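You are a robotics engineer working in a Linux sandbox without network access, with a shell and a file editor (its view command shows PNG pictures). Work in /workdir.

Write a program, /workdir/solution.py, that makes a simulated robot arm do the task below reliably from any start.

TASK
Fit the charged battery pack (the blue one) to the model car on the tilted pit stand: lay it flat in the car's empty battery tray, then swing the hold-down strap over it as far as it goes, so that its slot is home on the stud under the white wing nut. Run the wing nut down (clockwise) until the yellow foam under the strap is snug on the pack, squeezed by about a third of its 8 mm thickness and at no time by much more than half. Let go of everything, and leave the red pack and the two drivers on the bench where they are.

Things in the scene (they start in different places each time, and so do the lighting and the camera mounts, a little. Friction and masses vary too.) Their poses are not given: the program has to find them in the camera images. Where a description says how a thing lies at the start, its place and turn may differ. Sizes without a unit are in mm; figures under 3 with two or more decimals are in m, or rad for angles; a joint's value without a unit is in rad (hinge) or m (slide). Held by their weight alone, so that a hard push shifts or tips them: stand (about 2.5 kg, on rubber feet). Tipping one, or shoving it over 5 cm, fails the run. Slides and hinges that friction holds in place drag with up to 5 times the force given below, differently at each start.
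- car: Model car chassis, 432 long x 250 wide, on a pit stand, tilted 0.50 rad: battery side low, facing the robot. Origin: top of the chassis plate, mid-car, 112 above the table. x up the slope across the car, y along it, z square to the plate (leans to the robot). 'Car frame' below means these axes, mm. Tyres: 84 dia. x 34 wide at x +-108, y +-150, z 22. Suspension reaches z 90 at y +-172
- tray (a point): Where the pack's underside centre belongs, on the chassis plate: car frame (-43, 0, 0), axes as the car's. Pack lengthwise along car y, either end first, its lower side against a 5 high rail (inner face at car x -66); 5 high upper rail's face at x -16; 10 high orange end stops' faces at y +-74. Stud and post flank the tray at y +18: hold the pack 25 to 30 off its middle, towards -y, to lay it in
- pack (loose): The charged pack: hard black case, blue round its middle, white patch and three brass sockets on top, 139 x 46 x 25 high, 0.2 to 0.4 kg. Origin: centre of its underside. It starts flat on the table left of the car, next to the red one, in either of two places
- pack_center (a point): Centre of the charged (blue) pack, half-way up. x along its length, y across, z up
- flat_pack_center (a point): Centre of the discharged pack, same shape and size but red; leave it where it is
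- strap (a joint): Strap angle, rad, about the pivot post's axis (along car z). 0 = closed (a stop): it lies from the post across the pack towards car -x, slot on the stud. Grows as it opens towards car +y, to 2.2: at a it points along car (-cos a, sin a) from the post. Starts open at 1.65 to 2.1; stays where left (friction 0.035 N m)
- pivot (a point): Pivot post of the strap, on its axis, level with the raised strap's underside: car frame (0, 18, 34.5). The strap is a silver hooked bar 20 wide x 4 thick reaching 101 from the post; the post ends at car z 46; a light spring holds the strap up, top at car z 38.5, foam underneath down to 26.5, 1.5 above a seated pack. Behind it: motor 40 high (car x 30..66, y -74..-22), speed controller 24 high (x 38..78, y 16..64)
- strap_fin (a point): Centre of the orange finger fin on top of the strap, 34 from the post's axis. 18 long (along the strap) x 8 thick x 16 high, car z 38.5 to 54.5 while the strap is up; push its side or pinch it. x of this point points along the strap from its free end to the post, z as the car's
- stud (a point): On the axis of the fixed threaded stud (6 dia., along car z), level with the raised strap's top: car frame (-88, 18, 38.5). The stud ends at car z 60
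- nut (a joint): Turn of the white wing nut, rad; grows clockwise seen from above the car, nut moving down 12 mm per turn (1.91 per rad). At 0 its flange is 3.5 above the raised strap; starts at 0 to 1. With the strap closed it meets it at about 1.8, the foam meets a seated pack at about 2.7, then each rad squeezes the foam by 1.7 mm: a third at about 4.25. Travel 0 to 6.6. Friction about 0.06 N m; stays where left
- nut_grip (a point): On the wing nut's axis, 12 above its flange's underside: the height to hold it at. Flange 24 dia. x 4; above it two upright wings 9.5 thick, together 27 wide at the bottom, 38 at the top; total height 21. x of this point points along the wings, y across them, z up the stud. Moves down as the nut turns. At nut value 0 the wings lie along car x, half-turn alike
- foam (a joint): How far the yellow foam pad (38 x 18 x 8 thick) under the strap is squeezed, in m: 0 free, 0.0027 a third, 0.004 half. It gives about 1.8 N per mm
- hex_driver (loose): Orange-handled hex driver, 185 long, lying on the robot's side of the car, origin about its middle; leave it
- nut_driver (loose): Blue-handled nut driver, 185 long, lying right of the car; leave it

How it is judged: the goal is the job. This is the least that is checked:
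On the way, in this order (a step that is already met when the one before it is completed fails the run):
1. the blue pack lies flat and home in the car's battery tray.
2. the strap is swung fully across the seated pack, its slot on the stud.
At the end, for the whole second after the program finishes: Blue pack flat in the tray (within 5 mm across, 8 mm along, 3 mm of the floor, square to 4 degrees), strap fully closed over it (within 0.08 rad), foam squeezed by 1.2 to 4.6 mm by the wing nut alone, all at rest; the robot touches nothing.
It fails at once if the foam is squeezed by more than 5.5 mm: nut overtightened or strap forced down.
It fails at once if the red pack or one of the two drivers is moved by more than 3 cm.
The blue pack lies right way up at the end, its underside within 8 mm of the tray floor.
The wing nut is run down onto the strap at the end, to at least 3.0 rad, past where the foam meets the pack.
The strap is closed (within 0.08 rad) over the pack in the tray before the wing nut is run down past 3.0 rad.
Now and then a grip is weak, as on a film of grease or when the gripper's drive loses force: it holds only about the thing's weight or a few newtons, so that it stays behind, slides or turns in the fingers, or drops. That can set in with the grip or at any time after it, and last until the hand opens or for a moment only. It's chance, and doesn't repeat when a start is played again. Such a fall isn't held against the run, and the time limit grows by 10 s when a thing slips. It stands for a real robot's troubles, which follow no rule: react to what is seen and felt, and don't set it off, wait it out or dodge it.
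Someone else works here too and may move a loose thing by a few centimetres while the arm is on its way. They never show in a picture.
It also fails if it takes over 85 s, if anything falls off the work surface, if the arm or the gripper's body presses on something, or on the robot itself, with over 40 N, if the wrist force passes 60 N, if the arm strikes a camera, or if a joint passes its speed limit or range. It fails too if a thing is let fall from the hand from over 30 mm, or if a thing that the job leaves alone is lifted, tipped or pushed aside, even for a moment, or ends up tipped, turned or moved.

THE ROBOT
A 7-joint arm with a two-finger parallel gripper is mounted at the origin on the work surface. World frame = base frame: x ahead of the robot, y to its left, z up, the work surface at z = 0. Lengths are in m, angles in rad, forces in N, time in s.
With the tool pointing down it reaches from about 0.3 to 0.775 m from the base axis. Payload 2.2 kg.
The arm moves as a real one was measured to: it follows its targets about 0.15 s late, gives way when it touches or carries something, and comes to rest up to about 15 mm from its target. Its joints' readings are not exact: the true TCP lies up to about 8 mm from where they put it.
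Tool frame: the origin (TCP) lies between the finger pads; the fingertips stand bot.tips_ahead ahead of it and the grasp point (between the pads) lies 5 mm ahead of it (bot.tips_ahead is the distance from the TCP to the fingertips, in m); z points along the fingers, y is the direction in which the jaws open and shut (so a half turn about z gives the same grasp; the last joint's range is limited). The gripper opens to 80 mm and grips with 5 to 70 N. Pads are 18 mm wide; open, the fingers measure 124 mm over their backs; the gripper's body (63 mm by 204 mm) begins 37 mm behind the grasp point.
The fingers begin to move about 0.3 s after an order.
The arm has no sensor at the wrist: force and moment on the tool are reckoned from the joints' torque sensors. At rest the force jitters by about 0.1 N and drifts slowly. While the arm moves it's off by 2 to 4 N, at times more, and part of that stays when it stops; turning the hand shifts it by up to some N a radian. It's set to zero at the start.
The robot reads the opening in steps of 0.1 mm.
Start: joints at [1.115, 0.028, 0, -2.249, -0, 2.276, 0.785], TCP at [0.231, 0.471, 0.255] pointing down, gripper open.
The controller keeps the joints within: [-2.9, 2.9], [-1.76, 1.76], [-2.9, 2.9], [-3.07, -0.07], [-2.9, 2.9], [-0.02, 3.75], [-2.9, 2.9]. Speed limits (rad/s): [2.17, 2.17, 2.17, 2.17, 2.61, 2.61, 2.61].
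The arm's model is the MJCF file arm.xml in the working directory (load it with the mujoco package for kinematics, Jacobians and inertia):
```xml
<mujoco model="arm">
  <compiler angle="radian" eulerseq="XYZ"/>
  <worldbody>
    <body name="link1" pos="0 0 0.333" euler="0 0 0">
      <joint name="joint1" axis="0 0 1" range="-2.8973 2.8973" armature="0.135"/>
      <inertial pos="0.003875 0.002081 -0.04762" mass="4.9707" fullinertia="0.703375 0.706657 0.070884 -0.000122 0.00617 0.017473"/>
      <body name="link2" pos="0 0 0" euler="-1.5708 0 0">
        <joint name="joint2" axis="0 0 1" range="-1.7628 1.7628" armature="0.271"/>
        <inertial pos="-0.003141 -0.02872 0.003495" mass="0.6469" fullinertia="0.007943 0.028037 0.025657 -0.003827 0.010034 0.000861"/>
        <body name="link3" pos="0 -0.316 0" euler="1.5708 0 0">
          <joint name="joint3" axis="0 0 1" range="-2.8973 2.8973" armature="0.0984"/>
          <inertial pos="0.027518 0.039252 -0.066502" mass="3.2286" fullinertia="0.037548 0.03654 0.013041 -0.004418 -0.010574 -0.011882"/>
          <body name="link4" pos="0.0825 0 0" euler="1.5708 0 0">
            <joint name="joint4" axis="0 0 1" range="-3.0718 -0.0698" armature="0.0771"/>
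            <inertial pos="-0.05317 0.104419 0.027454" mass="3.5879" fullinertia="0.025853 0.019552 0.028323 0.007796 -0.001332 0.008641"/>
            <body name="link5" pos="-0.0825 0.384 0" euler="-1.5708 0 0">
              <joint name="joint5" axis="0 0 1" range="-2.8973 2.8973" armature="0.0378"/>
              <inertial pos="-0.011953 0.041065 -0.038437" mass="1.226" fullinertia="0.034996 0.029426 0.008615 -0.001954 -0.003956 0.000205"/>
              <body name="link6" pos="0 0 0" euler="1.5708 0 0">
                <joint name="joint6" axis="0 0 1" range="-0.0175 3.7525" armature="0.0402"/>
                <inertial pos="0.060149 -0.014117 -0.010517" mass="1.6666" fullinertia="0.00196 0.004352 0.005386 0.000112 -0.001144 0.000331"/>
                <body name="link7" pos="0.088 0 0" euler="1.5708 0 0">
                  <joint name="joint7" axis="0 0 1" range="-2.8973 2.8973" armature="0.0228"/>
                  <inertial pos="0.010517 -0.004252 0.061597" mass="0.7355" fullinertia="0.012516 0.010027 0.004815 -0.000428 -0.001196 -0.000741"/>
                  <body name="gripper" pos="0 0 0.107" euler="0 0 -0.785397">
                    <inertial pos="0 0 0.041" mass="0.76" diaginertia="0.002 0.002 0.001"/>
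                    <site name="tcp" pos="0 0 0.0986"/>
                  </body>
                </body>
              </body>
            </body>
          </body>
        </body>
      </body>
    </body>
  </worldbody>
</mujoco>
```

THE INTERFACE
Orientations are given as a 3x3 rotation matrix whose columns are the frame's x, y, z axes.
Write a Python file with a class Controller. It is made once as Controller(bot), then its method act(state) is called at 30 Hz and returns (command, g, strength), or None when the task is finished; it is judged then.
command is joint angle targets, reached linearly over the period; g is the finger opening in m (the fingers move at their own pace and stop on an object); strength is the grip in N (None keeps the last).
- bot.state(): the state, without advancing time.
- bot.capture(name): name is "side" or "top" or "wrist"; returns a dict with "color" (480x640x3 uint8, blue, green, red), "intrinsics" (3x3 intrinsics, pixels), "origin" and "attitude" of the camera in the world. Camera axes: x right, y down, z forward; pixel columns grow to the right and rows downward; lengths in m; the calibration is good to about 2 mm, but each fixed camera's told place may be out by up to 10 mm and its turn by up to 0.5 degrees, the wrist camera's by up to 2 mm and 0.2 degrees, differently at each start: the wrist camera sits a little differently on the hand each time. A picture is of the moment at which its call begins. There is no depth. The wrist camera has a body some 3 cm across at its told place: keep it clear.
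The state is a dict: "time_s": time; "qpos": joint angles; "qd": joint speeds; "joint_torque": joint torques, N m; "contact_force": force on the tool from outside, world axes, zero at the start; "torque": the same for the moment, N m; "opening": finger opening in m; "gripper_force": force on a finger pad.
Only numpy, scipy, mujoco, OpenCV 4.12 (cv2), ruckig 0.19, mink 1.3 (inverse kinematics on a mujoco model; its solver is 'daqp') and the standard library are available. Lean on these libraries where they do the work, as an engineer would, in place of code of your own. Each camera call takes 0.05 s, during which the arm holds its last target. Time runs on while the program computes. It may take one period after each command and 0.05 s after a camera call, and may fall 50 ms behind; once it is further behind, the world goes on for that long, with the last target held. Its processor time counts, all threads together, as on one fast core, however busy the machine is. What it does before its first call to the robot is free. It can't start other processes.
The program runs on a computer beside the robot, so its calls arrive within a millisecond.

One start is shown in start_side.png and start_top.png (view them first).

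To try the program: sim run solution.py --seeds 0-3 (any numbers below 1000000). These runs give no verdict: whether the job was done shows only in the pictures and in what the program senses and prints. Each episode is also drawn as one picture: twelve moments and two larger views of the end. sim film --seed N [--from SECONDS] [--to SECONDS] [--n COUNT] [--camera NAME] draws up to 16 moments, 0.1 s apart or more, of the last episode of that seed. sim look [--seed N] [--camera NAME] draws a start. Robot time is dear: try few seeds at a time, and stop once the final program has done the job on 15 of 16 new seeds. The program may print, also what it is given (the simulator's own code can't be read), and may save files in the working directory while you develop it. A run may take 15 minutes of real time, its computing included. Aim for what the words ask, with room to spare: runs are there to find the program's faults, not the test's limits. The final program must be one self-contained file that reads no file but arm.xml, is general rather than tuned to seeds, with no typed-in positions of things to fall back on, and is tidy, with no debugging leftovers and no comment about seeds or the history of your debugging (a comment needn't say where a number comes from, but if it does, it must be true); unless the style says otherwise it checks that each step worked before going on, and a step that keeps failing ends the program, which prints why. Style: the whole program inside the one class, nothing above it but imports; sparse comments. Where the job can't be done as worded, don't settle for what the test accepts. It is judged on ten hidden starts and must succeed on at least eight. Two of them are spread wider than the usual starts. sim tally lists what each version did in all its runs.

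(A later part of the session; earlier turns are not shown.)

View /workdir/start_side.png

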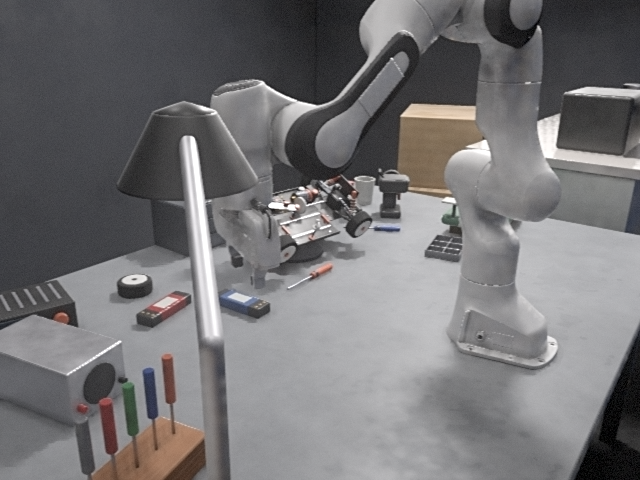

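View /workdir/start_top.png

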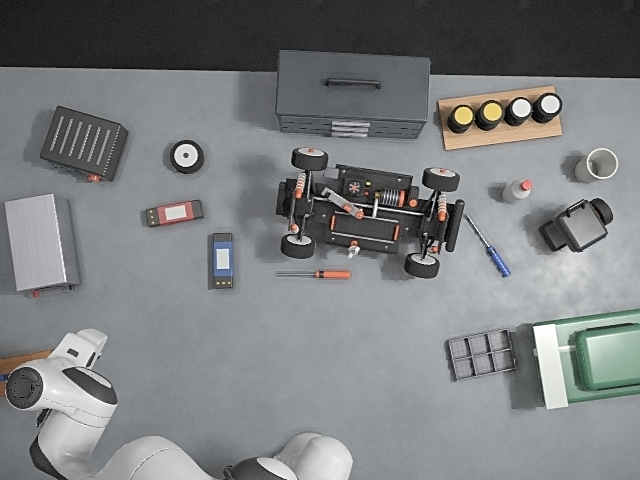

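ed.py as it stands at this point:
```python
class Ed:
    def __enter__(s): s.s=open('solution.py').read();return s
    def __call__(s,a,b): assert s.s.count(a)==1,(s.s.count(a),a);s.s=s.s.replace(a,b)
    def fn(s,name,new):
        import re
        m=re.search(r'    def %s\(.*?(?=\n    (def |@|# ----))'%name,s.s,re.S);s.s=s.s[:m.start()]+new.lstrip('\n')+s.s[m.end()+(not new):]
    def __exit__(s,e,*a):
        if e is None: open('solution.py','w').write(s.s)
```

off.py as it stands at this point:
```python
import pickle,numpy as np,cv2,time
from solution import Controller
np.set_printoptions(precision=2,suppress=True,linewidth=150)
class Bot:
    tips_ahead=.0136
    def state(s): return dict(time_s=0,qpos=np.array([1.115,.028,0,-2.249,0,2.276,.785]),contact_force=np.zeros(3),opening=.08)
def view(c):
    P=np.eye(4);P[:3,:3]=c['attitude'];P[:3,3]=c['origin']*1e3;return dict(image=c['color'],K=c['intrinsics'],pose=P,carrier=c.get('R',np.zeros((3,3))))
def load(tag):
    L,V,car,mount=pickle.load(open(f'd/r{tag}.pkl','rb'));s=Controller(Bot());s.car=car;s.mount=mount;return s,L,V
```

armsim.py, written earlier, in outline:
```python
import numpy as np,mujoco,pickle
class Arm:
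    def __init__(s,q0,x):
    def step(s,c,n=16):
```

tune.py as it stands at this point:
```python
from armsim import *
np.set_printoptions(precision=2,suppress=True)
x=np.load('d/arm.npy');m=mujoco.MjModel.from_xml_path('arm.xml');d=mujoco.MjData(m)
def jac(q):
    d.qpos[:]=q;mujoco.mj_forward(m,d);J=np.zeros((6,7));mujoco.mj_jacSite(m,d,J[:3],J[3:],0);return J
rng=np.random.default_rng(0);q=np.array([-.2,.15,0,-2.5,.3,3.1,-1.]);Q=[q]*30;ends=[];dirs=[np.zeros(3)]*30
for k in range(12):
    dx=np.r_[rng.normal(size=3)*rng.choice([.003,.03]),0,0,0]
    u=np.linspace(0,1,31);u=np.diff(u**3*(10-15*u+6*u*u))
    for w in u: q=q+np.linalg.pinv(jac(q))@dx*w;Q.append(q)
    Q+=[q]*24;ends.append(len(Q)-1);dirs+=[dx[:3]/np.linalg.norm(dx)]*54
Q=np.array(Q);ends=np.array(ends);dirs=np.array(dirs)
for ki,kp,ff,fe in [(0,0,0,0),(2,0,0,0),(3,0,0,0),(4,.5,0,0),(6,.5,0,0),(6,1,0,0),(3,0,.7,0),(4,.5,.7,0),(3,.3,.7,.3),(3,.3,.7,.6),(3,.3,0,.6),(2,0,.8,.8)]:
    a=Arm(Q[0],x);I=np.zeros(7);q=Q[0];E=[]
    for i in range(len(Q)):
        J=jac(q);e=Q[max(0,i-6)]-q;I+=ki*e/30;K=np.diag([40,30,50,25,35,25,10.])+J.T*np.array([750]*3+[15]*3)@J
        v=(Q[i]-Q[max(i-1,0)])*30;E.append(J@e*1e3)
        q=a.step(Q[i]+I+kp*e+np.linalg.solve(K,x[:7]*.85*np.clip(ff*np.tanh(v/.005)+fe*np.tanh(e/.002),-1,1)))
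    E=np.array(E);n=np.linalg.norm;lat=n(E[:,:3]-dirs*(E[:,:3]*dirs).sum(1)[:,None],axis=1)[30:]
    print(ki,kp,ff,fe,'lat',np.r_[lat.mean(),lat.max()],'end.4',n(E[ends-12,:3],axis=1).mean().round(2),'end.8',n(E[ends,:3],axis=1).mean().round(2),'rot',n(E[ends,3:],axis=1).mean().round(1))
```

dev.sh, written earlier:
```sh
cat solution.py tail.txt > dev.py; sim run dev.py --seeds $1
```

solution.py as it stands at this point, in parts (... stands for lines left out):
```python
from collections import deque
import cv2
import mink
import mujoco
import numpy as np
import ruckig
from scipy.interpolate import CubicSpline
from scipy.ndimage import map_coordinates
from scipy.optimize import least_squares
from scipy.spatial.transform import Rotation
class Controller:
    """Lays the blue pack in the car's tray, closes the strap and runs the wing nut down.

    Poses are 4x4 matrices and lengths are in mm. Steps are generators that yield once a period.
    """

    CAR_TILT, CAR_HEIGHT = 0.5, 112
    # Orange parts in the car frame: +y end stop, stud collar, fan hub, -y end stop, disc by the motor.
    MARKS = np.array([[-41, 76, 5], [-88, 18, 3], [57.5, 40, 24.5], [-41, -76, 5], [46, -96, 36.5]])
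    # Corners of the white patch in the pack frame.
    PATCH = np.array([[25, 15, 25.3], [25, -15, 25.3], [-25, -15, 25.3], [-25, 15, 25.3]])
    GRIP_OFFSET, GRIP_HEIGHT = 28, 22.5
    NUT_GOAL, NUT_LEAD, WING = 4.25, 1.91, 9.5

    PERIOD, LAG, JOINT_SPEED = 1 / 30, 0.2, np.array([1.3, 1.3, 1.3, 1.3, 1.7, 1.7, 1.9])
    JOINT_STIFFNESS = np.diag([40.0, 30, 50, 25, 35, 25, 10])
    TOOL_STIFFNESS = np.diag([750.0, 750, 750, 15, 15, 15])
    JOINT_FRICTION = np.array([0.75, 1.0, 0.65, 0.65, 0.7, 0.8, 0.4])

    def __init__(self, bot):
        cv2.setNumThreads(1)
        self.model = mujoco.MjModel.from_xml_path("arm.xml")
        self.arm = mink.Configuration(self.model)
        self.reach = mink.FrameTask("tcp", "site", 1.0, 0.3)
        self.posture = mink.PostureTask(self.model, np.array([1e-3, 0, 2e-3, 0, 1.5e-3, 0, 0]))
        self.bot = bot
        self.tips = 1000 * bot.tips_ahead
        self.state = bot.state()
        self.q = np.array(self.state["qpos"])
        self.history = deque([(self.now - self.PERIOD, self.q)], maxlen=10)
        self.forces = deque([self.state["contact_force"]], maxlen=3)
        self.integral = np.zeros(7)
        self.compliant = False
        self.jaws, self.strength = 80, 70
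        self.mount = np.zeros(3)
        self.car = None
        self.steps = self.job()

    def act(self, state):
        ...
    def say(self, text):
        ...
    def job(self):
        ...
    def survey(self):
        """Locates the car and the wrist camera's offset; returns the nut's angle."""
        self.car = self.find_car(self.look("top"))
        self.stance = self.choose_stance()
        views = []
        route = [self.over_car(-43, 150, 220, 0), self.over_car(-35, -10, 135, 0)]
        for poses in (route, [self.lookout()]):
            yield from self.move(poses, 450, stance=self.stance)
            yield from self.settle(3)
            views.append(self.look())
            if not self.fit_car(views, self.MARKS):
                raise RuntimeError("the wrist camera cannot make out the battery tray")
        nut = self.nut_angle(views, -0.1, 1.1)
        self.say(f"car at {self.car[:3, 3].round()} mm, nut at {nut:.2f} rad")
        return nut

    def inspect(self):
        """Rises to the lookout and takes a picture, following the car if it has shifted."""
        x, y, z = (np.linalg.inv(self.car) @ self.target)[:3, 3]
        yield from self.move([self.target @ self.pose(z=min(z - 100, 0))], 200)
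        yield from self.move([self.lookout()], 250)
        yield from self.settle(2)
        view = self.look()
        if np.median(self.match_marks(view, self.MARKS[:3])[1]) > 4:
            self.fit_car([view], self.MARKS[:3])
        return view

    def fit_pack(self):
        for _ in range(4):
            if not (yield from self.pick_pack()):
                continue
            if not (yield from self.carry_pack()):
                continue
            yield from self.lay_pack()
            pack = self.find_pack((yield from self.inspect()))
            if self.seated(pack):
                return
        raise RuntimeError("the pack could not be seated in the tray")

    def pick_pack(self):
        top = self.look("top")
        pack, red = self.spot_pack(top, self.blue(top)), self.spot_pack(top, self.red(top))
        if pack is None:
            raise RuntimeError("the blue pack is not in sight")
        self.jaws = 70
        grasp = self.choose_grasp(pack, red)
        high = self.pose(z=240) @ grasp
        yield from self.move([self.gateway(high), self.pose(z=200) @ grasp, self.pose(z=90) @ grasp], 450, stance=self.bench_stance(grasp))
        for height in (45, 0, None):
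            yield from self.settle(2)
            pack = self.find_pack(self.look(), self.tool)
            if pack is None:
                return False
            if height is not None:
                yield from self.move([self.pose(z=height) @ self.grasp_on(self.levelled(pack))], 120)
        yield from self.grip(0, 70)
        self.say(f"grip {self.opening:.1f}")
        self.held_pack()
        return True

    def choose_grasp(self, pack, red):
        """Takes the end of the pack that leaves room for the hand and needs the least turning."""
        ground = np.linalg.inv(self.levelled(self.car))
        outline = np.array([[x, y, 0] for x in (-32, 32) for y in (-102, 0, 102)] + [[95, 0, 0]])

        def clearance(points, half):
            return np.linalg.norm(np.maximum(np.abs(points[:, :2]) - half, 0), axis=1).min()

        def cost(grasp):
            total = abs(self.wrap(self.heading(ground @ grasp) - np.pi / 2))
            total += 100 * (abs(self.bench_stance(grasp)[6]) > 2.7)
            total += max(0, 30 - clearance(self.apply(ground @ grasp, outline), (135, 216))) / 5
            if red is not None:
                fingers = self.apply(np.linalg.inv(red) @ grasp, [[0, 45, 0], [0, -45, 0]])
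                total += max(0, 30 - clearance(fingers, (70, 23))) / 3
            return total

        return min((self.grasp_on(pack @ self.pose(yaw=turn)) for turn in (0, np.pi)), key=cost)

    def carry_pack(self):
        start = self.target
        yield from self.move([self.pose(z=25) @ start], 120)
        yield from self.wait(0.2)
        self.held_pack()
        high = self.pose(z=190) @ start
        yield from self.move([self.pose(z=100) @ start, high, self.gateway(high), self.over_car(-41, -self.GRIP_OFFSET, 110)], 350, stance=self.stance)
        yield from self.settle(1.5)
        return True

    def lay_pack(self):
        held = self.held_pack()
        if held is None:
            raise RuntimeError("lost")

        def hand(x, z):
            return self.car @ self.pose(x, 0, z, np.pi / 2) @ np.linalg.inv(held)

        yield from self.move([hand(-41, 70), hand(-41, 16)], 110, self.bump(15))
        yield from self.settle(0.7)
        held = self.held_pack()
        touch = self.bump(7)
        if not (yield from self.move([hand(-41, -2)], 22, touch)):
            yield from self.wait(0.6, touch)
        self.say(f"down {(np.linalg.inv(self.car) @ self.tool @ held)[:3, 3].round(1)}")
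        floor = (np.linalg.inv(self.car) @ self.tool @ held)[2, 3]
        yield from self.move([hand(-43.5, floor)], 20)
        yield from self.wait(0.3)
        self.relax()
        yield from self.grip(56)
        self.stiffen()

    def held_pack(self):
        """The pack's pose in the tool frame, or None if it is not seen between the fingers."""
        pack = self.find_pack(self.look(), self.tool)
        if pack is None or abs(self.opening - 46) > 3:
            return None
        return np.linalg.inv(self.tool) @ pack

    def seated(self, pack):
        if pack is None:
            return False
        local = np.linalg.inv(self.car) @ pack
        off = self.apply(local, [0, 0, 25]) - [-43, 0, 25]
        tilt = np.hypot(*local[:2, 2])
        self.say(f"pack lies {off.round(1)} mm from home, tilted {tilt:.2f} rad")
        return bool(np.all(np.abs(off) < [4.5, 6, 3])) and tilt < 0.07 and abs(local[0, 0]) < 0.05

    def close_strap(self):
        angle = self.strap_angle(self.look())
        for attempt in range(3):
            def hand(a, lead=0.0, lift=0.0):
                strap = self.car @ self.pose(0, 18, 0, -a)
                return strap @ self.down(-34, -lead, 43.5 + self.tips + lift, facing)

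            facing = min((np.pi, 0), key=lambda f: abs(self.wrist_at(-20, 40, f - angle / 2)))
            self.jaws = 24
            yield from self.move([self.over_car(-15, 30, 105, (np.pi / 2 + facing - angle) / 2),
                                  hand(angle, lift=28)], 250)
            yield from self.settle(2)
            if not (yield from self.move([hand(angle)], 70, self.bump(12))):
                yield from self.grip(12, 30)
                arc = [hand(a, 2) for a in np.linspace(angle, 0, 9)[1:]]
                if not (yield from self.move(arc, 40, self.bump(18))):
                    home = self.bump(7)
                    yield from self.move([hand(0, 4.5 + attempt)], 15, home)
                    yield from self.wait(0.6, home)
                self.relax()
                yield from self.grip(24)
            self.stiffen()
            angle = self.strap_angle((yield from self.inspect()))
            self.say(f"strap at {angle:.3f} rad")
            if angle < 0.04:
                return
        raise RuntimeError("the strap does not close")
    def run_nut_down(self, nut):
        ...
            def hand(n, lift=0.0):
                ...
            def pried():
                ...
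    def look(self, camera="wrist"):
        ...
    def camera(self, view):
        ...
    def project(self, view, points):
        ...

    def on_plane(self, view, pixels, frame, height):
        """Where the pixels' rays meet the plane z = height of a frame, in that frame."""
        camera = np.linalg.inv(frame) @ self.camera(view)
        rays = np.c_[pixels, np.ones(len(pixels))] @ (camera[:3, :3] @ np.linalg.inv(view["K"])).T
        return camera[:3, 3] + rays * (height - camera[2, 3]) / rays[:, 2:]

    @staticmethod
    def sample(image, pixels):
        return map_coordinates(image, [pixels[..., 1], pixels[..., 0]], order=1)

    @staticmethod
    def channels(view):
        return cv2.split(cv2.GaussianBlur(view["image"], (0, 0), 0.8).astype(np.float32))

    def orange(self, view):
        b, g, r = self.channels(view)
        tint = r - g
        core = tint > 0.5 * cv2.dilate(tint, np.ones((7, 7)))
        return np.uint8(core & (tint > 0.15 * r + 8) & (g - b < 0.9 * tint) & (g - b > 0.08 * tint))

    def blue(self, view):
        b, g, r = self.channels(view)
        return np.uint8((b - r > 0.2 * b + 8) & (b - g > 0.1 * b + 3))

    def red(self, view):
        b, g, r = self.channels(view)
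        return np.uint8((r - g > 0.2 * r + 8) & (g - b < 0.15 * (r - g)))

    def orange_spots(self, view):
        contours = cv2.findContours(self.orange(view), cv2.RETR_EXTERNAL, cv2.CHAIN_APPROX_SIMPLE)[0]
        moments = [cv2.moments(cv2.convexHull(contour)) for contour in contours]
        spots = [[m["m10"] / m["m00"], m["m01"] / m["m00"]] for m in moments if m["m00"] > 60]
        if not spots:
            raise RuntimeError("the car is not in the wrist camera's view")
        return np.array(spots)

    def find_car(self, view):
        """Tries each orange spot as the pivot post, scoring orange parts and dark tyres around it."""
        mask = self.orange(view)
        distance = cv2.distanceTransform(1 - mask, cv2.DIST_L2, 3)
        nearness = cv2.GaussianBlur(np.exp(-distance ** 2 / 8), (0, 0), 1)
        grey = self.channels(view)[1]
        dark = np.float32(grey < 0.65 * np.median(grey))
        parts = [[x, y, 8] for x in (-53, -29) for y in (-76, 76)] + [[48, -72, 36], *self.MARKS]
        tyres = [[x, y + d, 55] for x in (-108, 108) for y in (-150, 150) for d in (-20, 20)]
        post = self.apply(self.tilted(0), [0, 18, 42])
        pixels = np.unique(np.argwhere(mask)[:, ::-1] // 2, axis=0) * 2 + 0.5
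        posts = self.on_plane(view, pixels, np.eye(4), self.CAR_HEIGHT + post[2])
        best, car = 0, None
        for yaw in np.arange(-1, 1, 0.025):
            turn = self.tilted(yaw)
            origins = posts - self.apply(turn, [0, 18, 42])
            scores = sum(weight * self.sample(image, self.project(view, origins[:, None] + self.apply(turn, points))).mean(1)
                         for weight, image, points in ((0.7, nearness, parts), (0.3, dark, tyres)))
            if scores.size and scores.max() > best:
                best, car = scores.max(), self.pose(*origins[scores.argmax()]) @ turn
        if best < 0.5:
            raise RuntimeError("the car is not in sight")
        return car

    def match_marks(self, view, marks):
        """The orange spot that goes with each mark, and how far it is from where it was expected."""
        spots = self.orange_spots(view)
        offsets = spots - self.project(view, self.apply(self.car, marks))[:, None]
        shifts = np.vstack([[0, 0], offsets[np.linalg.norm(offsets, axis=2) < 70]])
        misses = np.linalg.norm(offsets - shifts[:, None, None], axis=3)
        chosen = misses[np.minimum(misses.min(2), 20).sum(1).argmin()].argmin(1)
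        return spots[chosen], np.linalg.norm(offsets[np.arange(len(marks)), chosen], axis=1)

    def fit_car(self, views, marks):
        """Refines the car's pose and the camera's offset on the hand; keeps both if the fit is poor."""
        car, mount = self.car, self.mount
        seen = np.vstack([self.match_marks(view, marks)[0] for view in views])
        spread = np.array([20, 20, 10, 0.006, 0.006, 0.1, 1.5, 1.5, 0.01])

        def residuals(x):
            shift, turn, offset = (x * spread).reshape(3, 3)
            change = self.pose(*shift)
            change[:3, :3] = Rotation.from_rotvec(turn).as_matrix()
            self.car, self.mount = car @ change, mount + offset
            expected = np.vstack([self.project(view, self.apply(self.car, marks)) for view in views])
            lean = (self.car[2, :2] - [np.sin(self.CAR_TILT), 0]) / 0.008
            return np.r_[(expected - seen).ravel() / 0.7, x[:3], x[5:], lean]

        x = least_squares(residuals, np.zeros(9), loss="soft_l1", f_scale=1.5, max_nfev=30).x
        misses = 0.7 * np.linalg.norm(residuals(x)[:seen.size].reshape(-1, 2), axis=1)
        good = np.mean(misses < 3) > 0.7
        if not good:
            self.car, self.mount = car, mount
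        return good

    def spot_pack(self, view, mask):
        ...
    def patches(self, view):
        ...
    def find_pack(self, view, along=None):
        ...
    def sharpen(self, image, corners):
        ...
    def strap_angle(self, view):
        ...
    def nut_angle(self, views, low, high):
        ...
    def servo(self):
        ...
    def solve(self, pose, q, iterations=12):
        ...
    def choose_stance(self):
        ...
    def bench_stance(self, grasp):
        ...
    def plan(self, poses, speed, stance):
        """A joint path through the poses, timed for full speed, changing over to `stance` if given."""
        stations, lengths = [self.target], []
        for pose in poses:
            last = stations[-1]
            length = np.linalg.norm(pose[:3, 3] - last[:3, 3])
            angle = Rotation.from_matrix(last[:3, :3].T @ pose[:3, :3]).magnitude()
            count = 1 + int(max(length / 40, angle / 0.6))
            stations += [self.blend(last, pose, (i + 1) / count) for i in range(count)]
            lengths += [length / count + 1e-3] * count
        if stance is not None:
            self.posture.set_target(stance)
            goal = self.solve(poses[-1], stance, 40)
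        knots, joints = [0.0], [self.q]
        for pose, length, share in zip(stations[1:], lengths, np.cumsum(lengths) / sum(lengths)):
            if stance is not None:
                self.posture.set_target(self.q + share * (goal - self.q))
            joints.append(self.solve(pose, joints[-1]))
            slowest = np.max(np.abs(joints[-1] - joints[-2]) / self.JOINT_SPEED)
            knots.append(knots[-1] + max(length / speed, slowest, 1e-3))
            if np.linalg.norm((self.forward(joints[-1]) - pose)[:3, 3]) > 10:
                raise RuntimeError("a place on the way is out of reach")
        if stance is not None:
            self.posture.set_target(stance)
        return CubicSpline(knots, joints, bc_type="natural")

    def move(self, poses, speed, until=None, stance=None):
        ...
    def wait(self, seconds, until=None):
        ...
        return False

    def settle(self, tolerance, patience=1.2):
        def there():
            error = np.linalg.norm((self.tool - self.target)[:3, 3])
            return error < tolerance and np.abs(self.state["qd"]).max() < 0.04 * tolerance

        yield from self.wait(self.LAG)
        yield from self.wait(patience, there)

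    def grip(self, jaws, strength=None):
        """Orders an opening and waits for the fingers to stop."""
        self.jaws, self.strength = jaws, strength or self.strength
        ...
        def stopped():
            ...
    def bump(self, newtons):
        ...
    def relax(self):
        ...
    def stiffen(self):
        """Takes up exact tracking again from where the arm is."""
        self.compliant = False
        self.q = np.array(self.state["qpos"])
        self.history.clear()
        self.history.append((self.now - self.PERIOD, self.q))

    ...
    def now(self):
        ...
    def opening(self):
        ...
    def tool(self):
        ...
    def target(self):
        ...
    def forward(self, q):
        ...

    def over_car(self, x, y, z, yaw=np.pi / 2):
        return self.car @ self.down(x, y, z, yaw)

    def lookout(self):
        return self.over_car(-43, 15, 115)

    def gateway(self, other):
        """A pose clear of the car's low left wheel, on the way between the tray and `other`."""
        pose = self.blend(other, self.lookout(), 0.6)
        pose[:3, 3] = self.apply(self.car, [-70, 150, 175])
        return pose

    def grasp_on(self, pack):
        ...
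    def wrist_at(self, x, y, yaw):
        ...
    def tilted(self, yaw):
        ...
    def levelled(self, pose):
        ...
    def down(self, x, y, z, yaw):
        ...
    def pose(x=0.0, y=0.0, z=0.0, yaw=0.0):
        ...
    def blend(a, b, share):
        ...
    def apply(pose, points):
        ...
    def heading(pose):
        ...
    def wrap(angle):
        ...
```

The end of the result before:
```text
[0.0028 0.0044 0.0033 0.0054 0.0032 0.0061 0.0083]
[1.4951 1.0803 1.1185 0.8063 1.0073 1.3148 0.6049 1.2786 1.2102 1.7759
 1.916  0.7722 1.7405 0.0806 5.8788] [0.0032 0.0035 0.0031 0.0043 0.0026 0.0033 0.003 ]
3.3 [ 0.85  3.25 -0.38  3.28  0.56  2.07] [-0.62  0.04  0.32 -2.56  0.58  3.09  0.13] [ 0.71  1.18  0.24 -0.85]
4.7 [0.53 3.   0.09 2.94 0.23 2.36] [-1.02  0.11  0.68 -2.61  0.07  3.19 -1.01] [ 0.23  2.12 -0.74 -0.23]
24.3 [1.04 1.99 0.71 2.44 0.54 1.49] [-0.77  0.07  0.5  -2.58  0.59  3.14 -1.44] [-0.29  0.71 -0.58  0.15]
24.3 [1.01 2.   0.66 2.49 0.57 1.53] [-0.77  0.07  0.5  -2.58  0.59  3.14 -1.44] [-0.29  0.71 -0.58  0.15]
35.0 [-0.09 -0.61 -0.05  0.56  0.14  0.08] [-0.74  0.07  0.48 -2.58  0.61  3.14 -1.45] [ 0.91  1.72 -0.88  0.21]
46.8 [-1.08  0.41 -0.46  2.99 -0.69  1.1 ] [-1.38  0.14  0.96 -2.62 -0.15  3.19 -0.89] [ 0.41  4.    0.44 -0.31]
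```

```bash
cd /workdir; python - <<'E'
from ed import Ed
with Ed() as r:
    r("1 / 30, 0.2,","1 / 30, 0.11,")
    r("""    JOINT_FRICTION =""","""    JOINT_DAMPING = np.diag([4.0, 6, 5, 5, 3, 2, 1])
    TOOL_DAMPING = np.diag([37.0, 37, 37, 2, 2, 2])
    G = [2.5, 0.3, 0.7, 0.35, 1, 1, 3, 20]
    JOINT_FRICTION =""")
    r("        self.integral = np.zeros(7)\n","        self.integral, self.speed = np.zeros(7), np.zeros(7)\n")
    r.fn('servo','''
    def servo(self):
        """Joint targets that make the soft arm follow self.q despite its inertia, sag and friction."""
        G = self.G
        times, past = zip(*self.history)
        error = [np.interp(self.now - self.LAG, times, joint) for joint in np.transpose(past)] - self.state["qpos"]
        if self.compliant:
            error[:6] = 0
        speed = (self.q - past[-1]) / self.PERIOD
        acceleration = np.clip((speed - self.speed) / self.PERIOD, -6, 6)
        self.speed = speed
        self.history.append((self.now, self.q))
        self.integral = np.clip(self.integral + G[0] * self.PERIOD * np.clip(error, -0.015, 0.015), -0.06, 0.06)
        self.arm.update(self.state["qpos"])
        jacobian = self.arm.get_frame_jacobian("tcp", "site")
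        stiffness = self.JOINT_STIFFNESS + jacobian.T @ self.TOOL_STIFFNESS @ jacobian
        damping = self.JOINT_DAMPING + jacobian.T @ self.TOOL_DAMPING @ jacobian
        torque = self.JOINT_FRICTION * (G[2] * np.tanh(speed / 0.005) + G[3] * np.tanh(error / 0.002))
        torque += G[4] * damping @ speed + G[5] * self.arm.get_inertia_matrix() @ acceleration
        command = self.q + self.integral + G[1] * error + np.linalg.solve(stiffness, torque)
        return np.clip(command, *(self.model.jnt_range + [0.03, -0.03]).T)
''')
    r("[1], [3], [20]","[1], [self.G[6]], [self.G[7]]")
E
cat > tune.py <<'E'
from off import *
from armsim import Arm
car=load(65382)[0].car
def run(G,lag,x):
    s=Controller(Bot());s.G=G;s.LAG=lag;s.car=car;st=s.choose_stance();a=Arm(s.q,x);E=[];T=[];ph=[0];vm=0
    def job():
        for P,v in (([s.over_car(-43,150,220,0),s.over_car(-35,-10,135,0)],450),([s.lookout()],250),([s.over_car(-41,-28,92),s.over_car(-41,-28,38)],110),([s.over_car(-41,-28,21)],22),([s.over_car(-41,-28,100)],150),([s.over_car(15,47,85,1)],250),([s.over_car(15,47,57,1)],70),([s.over_car(-88,18,85,2.5)],250),([s.over_car(-88,18,59,2.5)],60)):
            yield from s.move(P,v,stance=st if v>300 else None);t=s.now;yield from s.settle(1,2);T.append(s.now-t);ph[0]+=1
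    s.steps=job();q=s.q;t=0
    while 1:
        r=s.act(dict(time_s=t,qpos=q,qd=a.d.qvel.copy(),contact_force=np.zeros(3),opening=.08))
        if r is None: break
        tt,p=zip(*s.history);ref=np.array([np.interp(t-lag,tt,j) for j in np.transpose(p)]);E.append([ph[0],np.hypot(*((s.tool-s.forward(ref))[:3,3]@car[:3,:2]))]);q=a.step(r[0]);t+=1/30;vm=max(vm,(abs(a.d.qvel)/([2.17]*4+[2.61]*3)).max())
    E=np.array(E);print(G,lag,np.array([E[E[:,0]==k,1].max() for k in range(9)]).round(1),round(sum(T),1),round(t,1),round(vm,2))
for G,lag in (([2.5,.3,.7,.35,0,0,3,20],.2),([2.5,.3,.7,.35,1,1,3,20],.11),([2.5,.3,1,.35,1,1,3,20],.11),([2.5,.3,1,.6,1,1,3,20],.11),([3.5,.4,1,.5,1,1,3,20],.11),([2.5,.3,1,.5,.9,.9,2.5,12],.12),([1.5,.3,1,.7,1,1,2.5,12],.11)):
    for f in ('arm','arm2'): run(G,lag,np.load(f'd/{f}.npy'))
E
python tune.py
```

```text
[2.5, 0.3, 0.7, 0.35, 0, 0, 3, 20] 0.2 [7.6 2.5 3.3 1.4 4.3 5.6 1.4 3.  1.8] 9.1 21.6 0.83
[2.5, 0.3, 0.7, 0.35, 0, 0, 3, 20] 0.2 [8.4 3.1 4.8 1.5 4.6 5.8 2.4 3.6 2.1] 7.3 19.8 0.82
[2.5, 0.3, 0.7, 0.35, 1, 1, 3, 20] 0.11 [4.3 1.2 2.6 0.9 2.7 2.8 1.2 2.  1.7] 3.0 15.5 0.91
[2.5, 0.3, 0.7, 0.35, 1, 1, 3, 20] 0.11 [6.3 2.3 3.3 2.5 1.2 3.9 1.3 2.  2.7] 2.8 15.3 0.96
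[2.5, 0.3, 1, 0.35, 1, 1, 3, 20] 0.11 [5.  2.1 2.8 1.5 2.8 2.2 1.2 2.5 1.7] 3.6 16.1 0.92
[2.5, 0.3, 1, 0.35, 1, 1, 3, 20] 0.11 [6.7 2.9 3.5 2.3 2.5 3.9 1.3 3.  2.7] 4.2 16.7 0.96
[2.5, 0.3, 1, 0.6, 1, 1, 3, 20] 0.11 [5.2 2.7 3.4 1.2 4.6 2.7 1.5 3.4 2.5] 3.1 15.6 0.91
[2.5, 0.3, 1, 0.6, 1, 1, 3, 20] 0.11 [7.1 2.1 4.8 1.2 4.  5.3 2.4 5.2 3.5] 3.8 16.3 0.96
[3.5, 0.4, 1, 0.5, 1, 1, 3, 20] 0.11 [5.8 2.1 4.  2.2 4.7 2.2 2.  2.6 2. ] 3.2 15.7 0.91
[3.5, 0.4, 1, 0.5, 1, 1, 3, 20] 0.11 [8.1 2.  4.9 3.4 4.5 7.  3.  5.1 2.5] 4.7 17.2 0.94
[2.5, 0.3, 1, 0.5, 0.9, 0.9, 2.5, 12] 0.12 [4.2 2.7 3.7 1.2 3.4 2.  1.3 2.4 1.6] 4.7 18.5 0.88
[2.5, 0.3, 1, 0.5, 0.9, 0.9, 2.5, 12] 0.12 [5.  2.4 4.1 1.2 3.9 4.2 2.6 3.5 2.4] 4.0 17.7 0.91
[1.5, 0.3, 1, 0.7, 1, 1, 2.5, 12] 0.11 [5.4 3.  3.4 1.8 4.7 3.8 2.3 2.8 3. ] 4.1 17.8 0.9
[1.5, 0.3, 1, 0.7, 1, 1, 2.5, 12] 0.11 [7.6 3.4 5.2 1.5 3.9 3.6 2.3 2.7 3.9] 5.7 19.5 0.93
```

```bash
cd /workdir; python - <<'E'
from ed import Ed
with Ed() as r:
    r("    G = [2.5, 0.3, 0.7, 0.35, 1, 1, 3, 20]\n","");r("        G = self.G\n","");r("[self.G[6]], [self.G[7]]","[3], [15]")
    for a,b in (("G[0]","2.5"),("G[1]","0.3"),("G[2]","0.7"),("G[3]","0.35"),("G[4] * ",""),("G[5] * ","")): r(a,b)
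    r("knots, joints = [0.0], [self.q]","spans, joints = [], [self.q]")
    r("knots.append(knots[-1] + max(length / speed, slowest, 1e-3))","spans.append(max(length / speed, slowest, 1e-3))")
    r("""        return CubicSpline(knots, joints, bc_type="natural")
""","""        spans = np.array(spans)
        for _ in range(6):
            path = CubicSpline(np.r_[0, np.cumsum(spans)], joints, bc_type="natural")
            times = path.x[:-1, None] + spans[:, None] * np.linspace(0, 1, 5)
            haste = np.maximum(np.abs(path(times, 1)) / self.JOINT_SPEED, np.sqrt(np.abs(path(times, 2)) / 7))
            spans *= np.maximum(1, haste.max((1, 2))) ** 0.6
        return path
""")
    r("yield from self.wait(self.LAG)","yield from self.wait(0.2)")
    r("""+y end stop, stud collar, fan hub, -y end stop, disc by the motor.
    MARKS = np.array([[-41, 76, 5], [-88, 18, 3], [57.5""","""stud collar, post, +y end stop, fan hub, -y end stop, disc by the motor.
    MARKS = np.array([[-88, 18, 3], [0, 18, 46], [-41, 76, 5], [57.5""")
    r("4.25, 1.91, 9.5","4.25, 1.91, 10")
    r.fn('orange_spots','''
    def orange_spots(self, view):
        """Centres of the orange parts; for the post's cap, of the bright post top within it."""
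        contours, links = cv2.findContours(self.orange(view), cv2.RETR_CCOMP, cv2.CHAIN_APPROX_SIMPLE)
        green, spots = self.channels(view)[1], {}
        for i, contour in enumerate(contours):
            moments, parent = cv2.moments(cv2.convexHull(contour)), links[0, i, 3]
            if moments["m00"] < 60:
                continue
            centre = np.array([moments["m10"], moments["m01"]]) / moments["m00"]
            round_hole = moments["m00"] > 2.1 * cv2.minEnclosingCircle(contour)[1] ** 2
            if parent < 0:
                spots.setdefault(i, centre)
            elif round_hole and 0.04 < moments["m00"] / cv2.contourArea(contours[parent]) < 0.25:
                spots[i] = centre
                spots[parent] = None
        spots = [spot for spot in spots.values() if spot is not None]
        if not spots:
            raise RuntimeError("the car is not in the wrist camera's view")
        return np.array(spots)
'''.replace("green, spots = self.channels(view)[1], {}","spots = {}").replace("of the bright post top","of the post's round top"))
    r("def match_marks(self, view, marks):","def match_marks(self, view, marks, reach=70):");r("axis=2) < 70]","axis=2) < reach]")
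    r('''def fit_car(self, views, marks):
        """Refines the car's pose and the camera's offset on the hand; keeps both if the fit is poor."""''','''def fit_car(self, views, marks, doubt):
        """Refines the car's pose, known to about `doubt` mm, and from two views the camera's offset."""''')
    r("spread = np.array([20, 20, 10, 0.006, 0.006, 0.1, 1.5, 1.5, 0.01])","slack = 1.5 * (len(views) > 1)\n        spread = np.r_[doubt * np.array([1, 1, 0.3, 3e-4, 3e-4, 3e-3]), slack, slack, 0]")
    r("self.fit_car(views, self.MARKS)","self.fit_car(views, self.MARKS, 20)")
    r("good = np.mean(misses < 3) > 0.7","good = np.mean(misses < 4) > 0.65")
    r.fn('inspect','''
    def inspect(self):
        """Rises to the lookout, takes a picture and brings the car's pose up to date."""
        height = (np.linalg.inv(self.car) @ self.target)[2, 3]
        if height < 85:
            yield from self.move([self.target @ self.pose(z=height - 92)], 130)
        yield from self.move([self.lookout()], 250)
        yield from self.settle(2)
        view = self.look()
        if not self.fit_car([view], self.MARKS[1:4], 5):
            self.say("the car's marks are partly hidden; keeping its last pose")
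        return view
''')
    r.fn('fit_pack','''
    def fit_pack(self):
        pack = None
        for _ in range(4):
            if pack is None or pack[2, 3] < 40:
                holding = yield from self.fetch_pack()
            else:
                holding = yield from self.lift_from_car(pack)
            if holding:
                yield from self.lay_pack()
            self.jaws = 58
            pack = self.find_pack((yield from self.inspect()), self.tool)
            if self.seated(pack):
                return
        raise RuntimeError("the pack could not be seated in the tray")

    def fetch_pack(self):
        """Brings the pack from the table to above the tray; returns whether it is still held there."""
        grasp = yield from self.locate_pack()
        self.jaws = 70
        route = [self.gateway(grasp), self.pose(z=200) @ grasp, self.pose(z=80) @ grasp]
        yield from self.move(route, 450, stance=self.bench_stance(grasp))
        for _ in range(4):
            holding = yield from self.take_pack(self.levelled)
            grasp = self.target
            route = [self.pose(z=210 - grasp[2, 3]) @ grasp, self.gateway(grasp), self.hover()]
            slipped = yield from self.move(route, 350, self.slip_watch() if holding else None, self.stance)
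            if not slipped:
                return holding
            yield from self.wait(0.3)
            if self.held_pack() is None and self.opening < 40:
                self.say("the pack has dropped")
                self.jaws = 70
                if self.tool[2, 3] > 150:
                    yield from self.move([self.gateway(grasp), self.lookout()], 450, stance=self.stance)
                    return False
            else:
                self.say("the pack has turned in the fingers; setting it down")
                yield from self.set_down(grasp)
            yield from self.move([self.pose(z=80) @ grasp], 200)
        raise RuntimeError("the pack keeps slipping")

    def locate_pack(self):
        top = self.look("top")
        if self.spot_pack(top, self.blue(top)) is None:
            yield from self.move([self.pose(z=100) @ self.target, self.forward(self.home)], 450, stance=self.home)
            top = self.look("top")
        pack = self.spot_pack(top, self.blue(top))
        if pack is None:
            raise RuntimeError("the blue pack is not in sight")
        return self.choose_grasp(pack, self.spot_pack(top, self.red(top)))

    def take_pack(self, align):
        """Closes in on the pack below, looking again after each move, and grips it."""
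        for _ in range(7):
            yield from self.settle(1.5)
            pack = self.find_pack(self.look(), self.tool)
            if pack is None:
                if self.tool[2, 3] > 150:
                    break
                yield from self.move([self.target @ self.pose(z=-80)], 200)
                continue
            grasp = self.grasp_on(align(pack))
            off = np.linalg.inv(grasp) @ self.tool
            lined_up = abs(off[0, 3]) < 6 and abs(off[1, 3]) < 4 and abs(off[1, 0]) < 0.08
            if lined_up and np.abs(off[:3, 3]).max() < 2.5:
                yield from self.grip(0, 70)
                if self.held_pack() is not None:
                    return True
                yield from self.grip(70)
            elif lined_up:
                if (yield from self.move([grasp], 110, self.bump(14))):
                    yield from self.move([self.target @ self.pose(z=-45)], 150)
            else:
                clear = [self.target @ self.pose(z=-40)] if off[2, 3] > -25 else []
                yield from self.move(clear + [grasp @ self.pose(z=-40)], 180)
        self.say("the pack could not be gripped")
        return False

    def lift_from_car(self, pack):
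        """Picks up a pack that lies askew on the car."""
        def align(found):
            return self.car @ self.levelled(np.linalg.inv(self.car) @ found @ shift) @ np.linalg.inv(shift)

        shift = self.pose(-self.GRIP_OFFSET, 0, self.GRIP_HEIGHT)
        self.jaws = 62
        yield from self.move([self.grasp_on(align(pack)) @ self.pose(z=-65)], 200)
        holding = yield from self.take_pack(align)
        yield from self.move([self.target @ self.pose(z=-65), self.hover()], 130)
        return holding

    def slip_watch(self):
        """A test for the pack having dropped or turned, with a picture every 0.4 s."""
        due = self.now + 0.4

        def slipped():
            nonlocal due
            if self.now < due:
                return self.opening < 43
            due = self.now + 0.4
            held = self.held_pack()
            return held is None or abs(self.droop(held)) > 0.15

        return slipped

    def set_down(self, grasp):
        """Stands the drooping end on the table where the pack was taken, and rolls the pack flat."""
        height = self.tool[2, 3]
        route = [self.pose(z=max(0, 240 - height)) @ self.target, self.pose(z=215) @ grasp] if height > 180 else []
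        yield from self.move(route + [self.pose(z=min(100, height - grasp[2, 3])) @ grasp], 300,
                             stance=self.bench_stance(grasp))
        held = self.held_pack()
        if self.opening > 40:
            droop = 1.3 if held is None else max(self.droop(held), 0)
            lever = 69.5 + self.GRIP_OFFSET
            arc = [grasp @ self.pose(lever * (1 - np.cos(a)) - 20 * np.sin(droop), 0,
                                     17.5 * (1 - np.cos(a)) - lever * np.sin(a)) for a in np.linspace(droop, 0, 6)]
            yield from self.move(arc[:1], 150, self.bump(12))
            self.strength = 12
            yield from self.move(arc[1:], 110, self.bump(20))
        yield from self.grip(70)
''')
    r.fn('pick_pack','');r.fn('carry_pack','')
    r.fn('lay_pack','''
    def lay_pack(self):
        """Lowers the pack between the rails, slides it against the lower one and lets go."""
        def hand(x, z):
            return self.car @ self.pose(x, 0, z, np.pi / 2) @ np.linalg.inv(held)

        for height, tolerance in ((None, 2.5), (16, 0.8)):
            if height:
                yield from self.move([hand(-41, 70), hand(-41, height)], 110, self.bump(15))
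            yield from self.settle(tolerance)
            view = self.look()
            held = self.held_pack(view)
            if self.opening < 40:
                self.say("the pack has dropped")
                return
            if held is None or abs(self.droop(held)) > 0.15:
                self.say("the pack droops; letting the tray level it")
                held, self.strength = np.linalg.inv(self.grasp_on(np.eye(4))), 20
        self.fit_car([view], self.MARKS[:2], 1.5)
        yield from self.move([hand(-41, 12)], 30, self.bump(10))
        yield from self.settle(0.8, 0.6)
        touch = self.bump(9)
        if not (yield from self.move([hand(-41, -2)], 22, touch)):
            yield from self.wait(0.3, touch)
        floor = (np.linalg.inv(self.car) @ self.tool @ held)[2, 3]
        self.say(f"down {(np.linalg.inv(self.car) @ self.tool @ held)[:3, 3].round(1)}")
        yield from self.move([hand(-43.5, floor)], 20)
        yield from self.wait(0.2)
        self.relax()
        yield from self.grip(58)
        self.stiffen()
''')
    r("def held_pack(self):","def held_pack(self, view=None):");r("""        pack = self.find_pack(self.look(), self.tool)
        if pack is None or abs(self.op""","""        pack = self.find_pack(view or self.look(), self.tool)
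        if pack is None or abs(self.op""")
    r("""    def gateway(""","""    def hover(self):
        return self.over_car(-41, -self.GRIP_OFFSET, 110)

    def gateway(""")
    r("""    @staticmethod
    def wrap(""",'''    @staticmethod
    def droop(held):
        return np.arctan2(held[2, 0], -held[2, 2])

    @staticmethod
    def wrap(''')
    r("""        self.q = np.array(self.state["qpos"])
        self.history = ""","""        self.home = self.q = np.array(self.state["qpos"])
        self.history = """)
    r("""                    yield from self.wait(0.6, home)
                self.relax()
                yield from self.grip(24)
            self.stiffen()
""","""                    yield from self.wait(0.4, home)
            self.stiffen()
            yield from self.grip(26)
""")
    r("""        self.compliant = False
        self.q = np.array(self.state["qpos"])
""","""        self.compliant = False
        self.q, self.integral = np.array(self.state["qpos"]), self.free_integral
""")
    r("""        yield from self.wait(patience, there)
""","""        if (yield from self.wait(patience, there)) and self.jaws > 0:
            self.free_integral = self.integral
""")
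    r("self.integral, self.speed = np.zeros(7), np.zeros(7)","self.integral = self.free_integral = self.speed = np.zeros(7)")
    r("from where the arm is.","from where the arm is, dropping any push built up in contact.")
    r("[4.5, 6, 3]","[4.5, 6, 3.5]")
s=open('tail.txt').read()
s=s.replace("def fit_car(s,v,m):","def fit_car(s,v,m,d):").replace("g=super().fit_car(v,m);","c=s.car;g=super().fit_car(v,m,d);").replace("{s.car[:3,3]} yaw","{(np.linalg.inv(c)@s.car)[:3,3]} yaw").replace("for k in v])} q {s.q}')","for k in v]).round(1)}'+(f' q {s.q}' if len(v)>1 else ''))")
s=s.replace("        s.say('  held '","        if h is None or abs(s.droop(h))>.03 or a: s.say('  held '").replace(";return h","\n        return h")
s=s.replace("        if r is None or","        if r is None: s.look('top')\n        if r is None or")
open('tail.txt','w').write(s)
E
bash dev.sh 1-4
```

```text
seed 1: ran (75.03 s, 0.23 s of it while the program computed)
  peaks (forces smoothed over 0.04 s; joint_speed as a share of its limit): {'wrist_N': 8.5, 'joint_speed': 0.78}
  printed:
    tag 65382
      3.3 s    fit True [  2.08 -23.83   0.86] yaw 0.14 mount [0. 0. 0.] miss [0.5 0.4 0.3 1.2 1.4 0.9]
      6.0 s    fit True [-2.33  0.46 -0.66] yaw 0.14 mount [-2.27 -0.49  0.  ] miss [1.  0.8 0.2 1.5 1.9 0.3 0.7 1.6 0.4 0.6 0.9 8.5] q [-1.89  0.62  1.39 -2.54 -1.25  2.87 -0.4 ]
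      6.0 s  car at [ 580. -157.  112.] mm, nut at 0.30 rad
     14.3 s    held [-5.86 76.12 55.91] n [ 0.19 -0.  ] yaw -0.407 open 45.6
     14.7 s    held [ 0.88 78.27 70.37] n [0.19 0.01] yaw -0.400 open 45.6
     14.7 s  the pack has turned in the fingers; setting it down
     22.4 s    held [-6.39 75.7  56.09] n [ 0.2  -0.01] yaw -0.406 open 45.6
     22.7 s    held [ 0.57 78.13 70.62] n [0.21 0.01] yaw -0.401 open 45.6
     22.7 s  the pack has turned in the fingers; setting it down
     23.6 s    held [29.08 -1.09  5.71] n [ 0.16 -0.  ] yaw -0.000 open 45.5
     30.8 s    held [-3.37 74.71 55.35] n [ 0.2 -0. ] yaw -0.409 open 45.6
     31.2 s  the pack has turned in the fingers; setting it down
     43.6 s    held [28.73 -1.38 -1.74] n [ 0.01 -0.01] yaw -0.005 open 45.6
     46.3 s    held [28.74 -1.4  -1.74] n [ 0.01 -0.01] yaw -0.006 open 45.6
     46.3 s    fit True [-1.03  0.01 -0.42] yaw 0.14 mount [-2.27 -0.49  0.  ] miss [0.3 0.3]
     49.0 s  down [-40.5  -0.   -1. ]
     52.8 s    fit True [ 1.2  -0.38 -0.28] yaw 0.14 mount [-2.27 -0.49  0.  ] miss [0.5 0.3 0.4]
     52.8 s  pack lies [ 0.  -0.1  0.9] mm from home, tilted 0.01 rad
     62.0 s    fit True [ 0.41 -0.35 -0.61] yaw 0.14 mount [-2.27 -0.49  0.  ] miss [0.6 0.4 0.4]
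     62.0 s  strap at -0.009 rad
     65.9 s  nut grip 10.3
     69.8 s  nut turned to 4.25 grip 10.3
     73.6 s    fit True [-0.18 -0.08 -0.04] yaw 0.15 mount [-2.27 -0.49  0.  ] miss [0.5 0.3 0.4]
     73.6 s  nut seen at 4.29
     73.6 s  done
seed 2: ran (73.3 s, 0.28 s of it while the program computed)
  peaks (forces smoothed over 0.04 s; joint_speed as a share of its limit): {'wrist_N': 13.08, 'joint_speed': 0.76}; upsets: ['pack was moved 19 mm at 10.0 s']
  printed:
    tag 65382
      3.4 s    fit True [-9.09 -8.91  6.93] yaw -0.19 mount [0. 0. 0.] miss [0.3 0.3 0.6 0.2 1.3 0.5]
      6.6 s    fit True [-1.99  0.97 -0.46] yaw -0.19 mount [-1.95 -0.95  0.  ] miss [0.7 0.7 0.4 0.5 1.9 0.4 0.8 1.  0.2 0.8 0.7 6.6] q [-1.91  0.39  1.4  -2.56 -1.39  2.96  0.11]
      6.6 s  car at [ 544. -181.  112.] mm, nut at 0.60 rad
     14.4 s    held [-98.73 143.51  63.53] n [-0.3   0.27] yaw -0.533 open 45.6
     14.8 s  the pack has turned in the fingers; setting it down
     21.6 s    held [-91.1  138.04  59.39] n [-0.31  0.27] yaw -0.535 open 45.6
     21.9 s  the pack has turned in the fingers; setting it down
     34.4 s    held [29.5   0.06 -1.39] n [0.02 0.  ] yaw 0.000 open 45.6
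     36.5 s    held [29.51  0.03 -1.4 ] n [ 0.02 -0.  ] yaw 0.000 open 45.6
     36.5 s    fit True [-1.31 -0.07 -0.42] yaw -0.19 mount [-1.95 -0.95  0.  ] miss [0.3 0.3]
     39.0 s  down [-40.2   0.4  -1. ]
     42.8 s    fit True [1.3  0.13 0.62] yaw -0.19 mount [-1.95 -0.95  0.  ] miss [0.3 0.1 0.3]
     42.8 s  pack lies [ 0.2 -0.4 -0.2] mm from home, tilted 0.01 rad
     52.1 s    fit True [-0.02 -0.14  0.19] yaw -0.19 mount [-1.95 -0.95  0.  ] miss [0.5 0.3 0.4]
     52.1 s  strap at -0.015 rad
     55.9 s  nut grip 10.2
     59.2 s  nut turned to 3.71 grip 10.2
     63.0 s    fit True [ 0.07 -0.05 -0.14] yaw -0.19 mount [-1.95 -0.95  0.  ] miss [0.4 0.3 0.3]
     63.0 s  nut seen at 3.71
     66.8 s  nut grip 10.2
     68.3 s  nut turned to 4.24 grip 10.2
     71.8 s    fit True [ 0.05  0.03 -0.  ] yaw -0.19 mount [-1.95 -0.95  0.  ] miss [0.4 0.2 0.3]
     71.8 s  nut seen at 4.24
     71.8 s  done
seed 3: ran (48.72 s, 0.25 s of it while the program computed)
  peaks (forces smoothed over 0.04 s; joint_speed as a share of its limit): {'wrist_N': 12.41, 'joint_speed': 0.79}; upsets: ['pack was moved 25 mm at 5.5 s']
  printed:
    tag 65382
      2.7 s    fit True [3.44 1.55 1.72] yaw -0.00 mount [0. 0. 0.] miss [0.2 0.1 0.5 0.1 1.4 0.5]
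      4.3 s    fit True [-1.74  1.26 -0.3 ] yaw -0.00 mount [-1.73 -1.23  0.  ] miss [0.4 0.2 0.5 0.2 1.5 0.3 0.8 0.8 0.2 0.6 2.2 2.5] q [-0.58  0.07  0.55 -2.61  0.61  3.17 -1.44]
      4.3 s  car at [604. -77. 114.] mm, nut at 0.12 rad
     11.7 s    held [29.55 -0.28  1.9 ] n [ 0.1 -0. ] yaw 0.002 open 45.5
     12.1 s    held [29.36 -0.29  1.98] n [0.1 0. ] yaw 0.002 open 45.5
     12.6 s    held [29.25 -0.17  2.29] n [0.11 0.  ] yaw 0.002 open 45.5
     13.0 s    held [29.36 -0.13  2.16] n [0.1 0. ] yaw 0.002 open 45.5
     13.4 s    held [29.38 -0.18  2.13] n [ 0.1 -0. ] yaw 0.001 open 45.5
     14.1 s    held [29.43 -0.2   2.09] n [0.1 0. ] yaw 0.001 open 45.5
     16.8 s    held [29.42 -0.24  2.09] n [0.1 0. ] yaw 0.001 open 45.5
     16.8 s    fit True [-1.08  0.13 -0.29] yaw 0.00 mount [-1.73 -1.23  0.  ] miss [0.3 0.3]
     19.1 s  down [-42.3   0.5   0.4]
     23.4 s    fit True [ 1.42 -0.2   0.12] yaw 0.00 mount [-1.73 -1.23  0.  ] miss [0.6 0.4 0.5]
     23.4 s  pack lies [-0.2  0.6  2.1] mm from home, tilted 0.01 rad
     34.5 s    fit True [-0.07  0.01  0.17] yaw 0.00 mount [-1.73 -1.23  0.  ] miss [0.7 0.4 0.6]
     34.5 s  strap at -0.002 rad
     39.2 s  nut grip 10.2
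     43.4 s  nut turned to 4.24 grip 10.2
     47.3 s    fit True [ 0.17 -0.32 -0.21] yaw 0.01 mount [-1.73 -1.23  0.  ] miss [0.7 0.4 0.5]
     47.3 s  nut seen at 4.24
     47.3 s  done
seed 4: stopped at 28.22 s: the force at the wrist passed 60 N (28.22 s, 0.23 s of it while the program computed)
  peaks (forces smoothed over 0.04 s; joint_speed as a share of its limit): {'wrist_N': 61.64, 'joint_speed': 0.75}
  printed:
    tag 65382
      2.6 s    fit True [ 8.04 -5.08 -4.08] yaw -0.19 mount [0. 0. 0.] miss [0.6 0.4 0.1 0.4 5.6 0.8]
      4.2 s    fit True [-1.54  1.02 -0.67] yaw -0.19 mount [-1.59 -1.02  0.  ] miss [1.3 0.9 0.5 0.5 4.9 1.1 1.9 0.4 0.5 0.3 3.4 3.5] q [ 0.58  0.08 -0.63 -2.56 -0.81  3.12  0.16]
      4.2 s  car at [613.  -8. 111.] mm, nut at 0.62 rad
     15.8 s  the pack could not be gripped
     18.9 s    fit True [-0.17 -0.25  0.71] yaw -0.19 mount [-1.59 -1.02  0.  ] miss [0.4 0.2 0.5]
seed 1 drawn, picture: /workdir/pics/film_8_1.png
seed 2 drawn, picture: /workdir/pics/film_8_2.png
seed 3 drawn, picture: /workdir/pics/film_8_3.png
seed 4 drawn, picture: /workdir/pics/film_8_4.png
4 run
```

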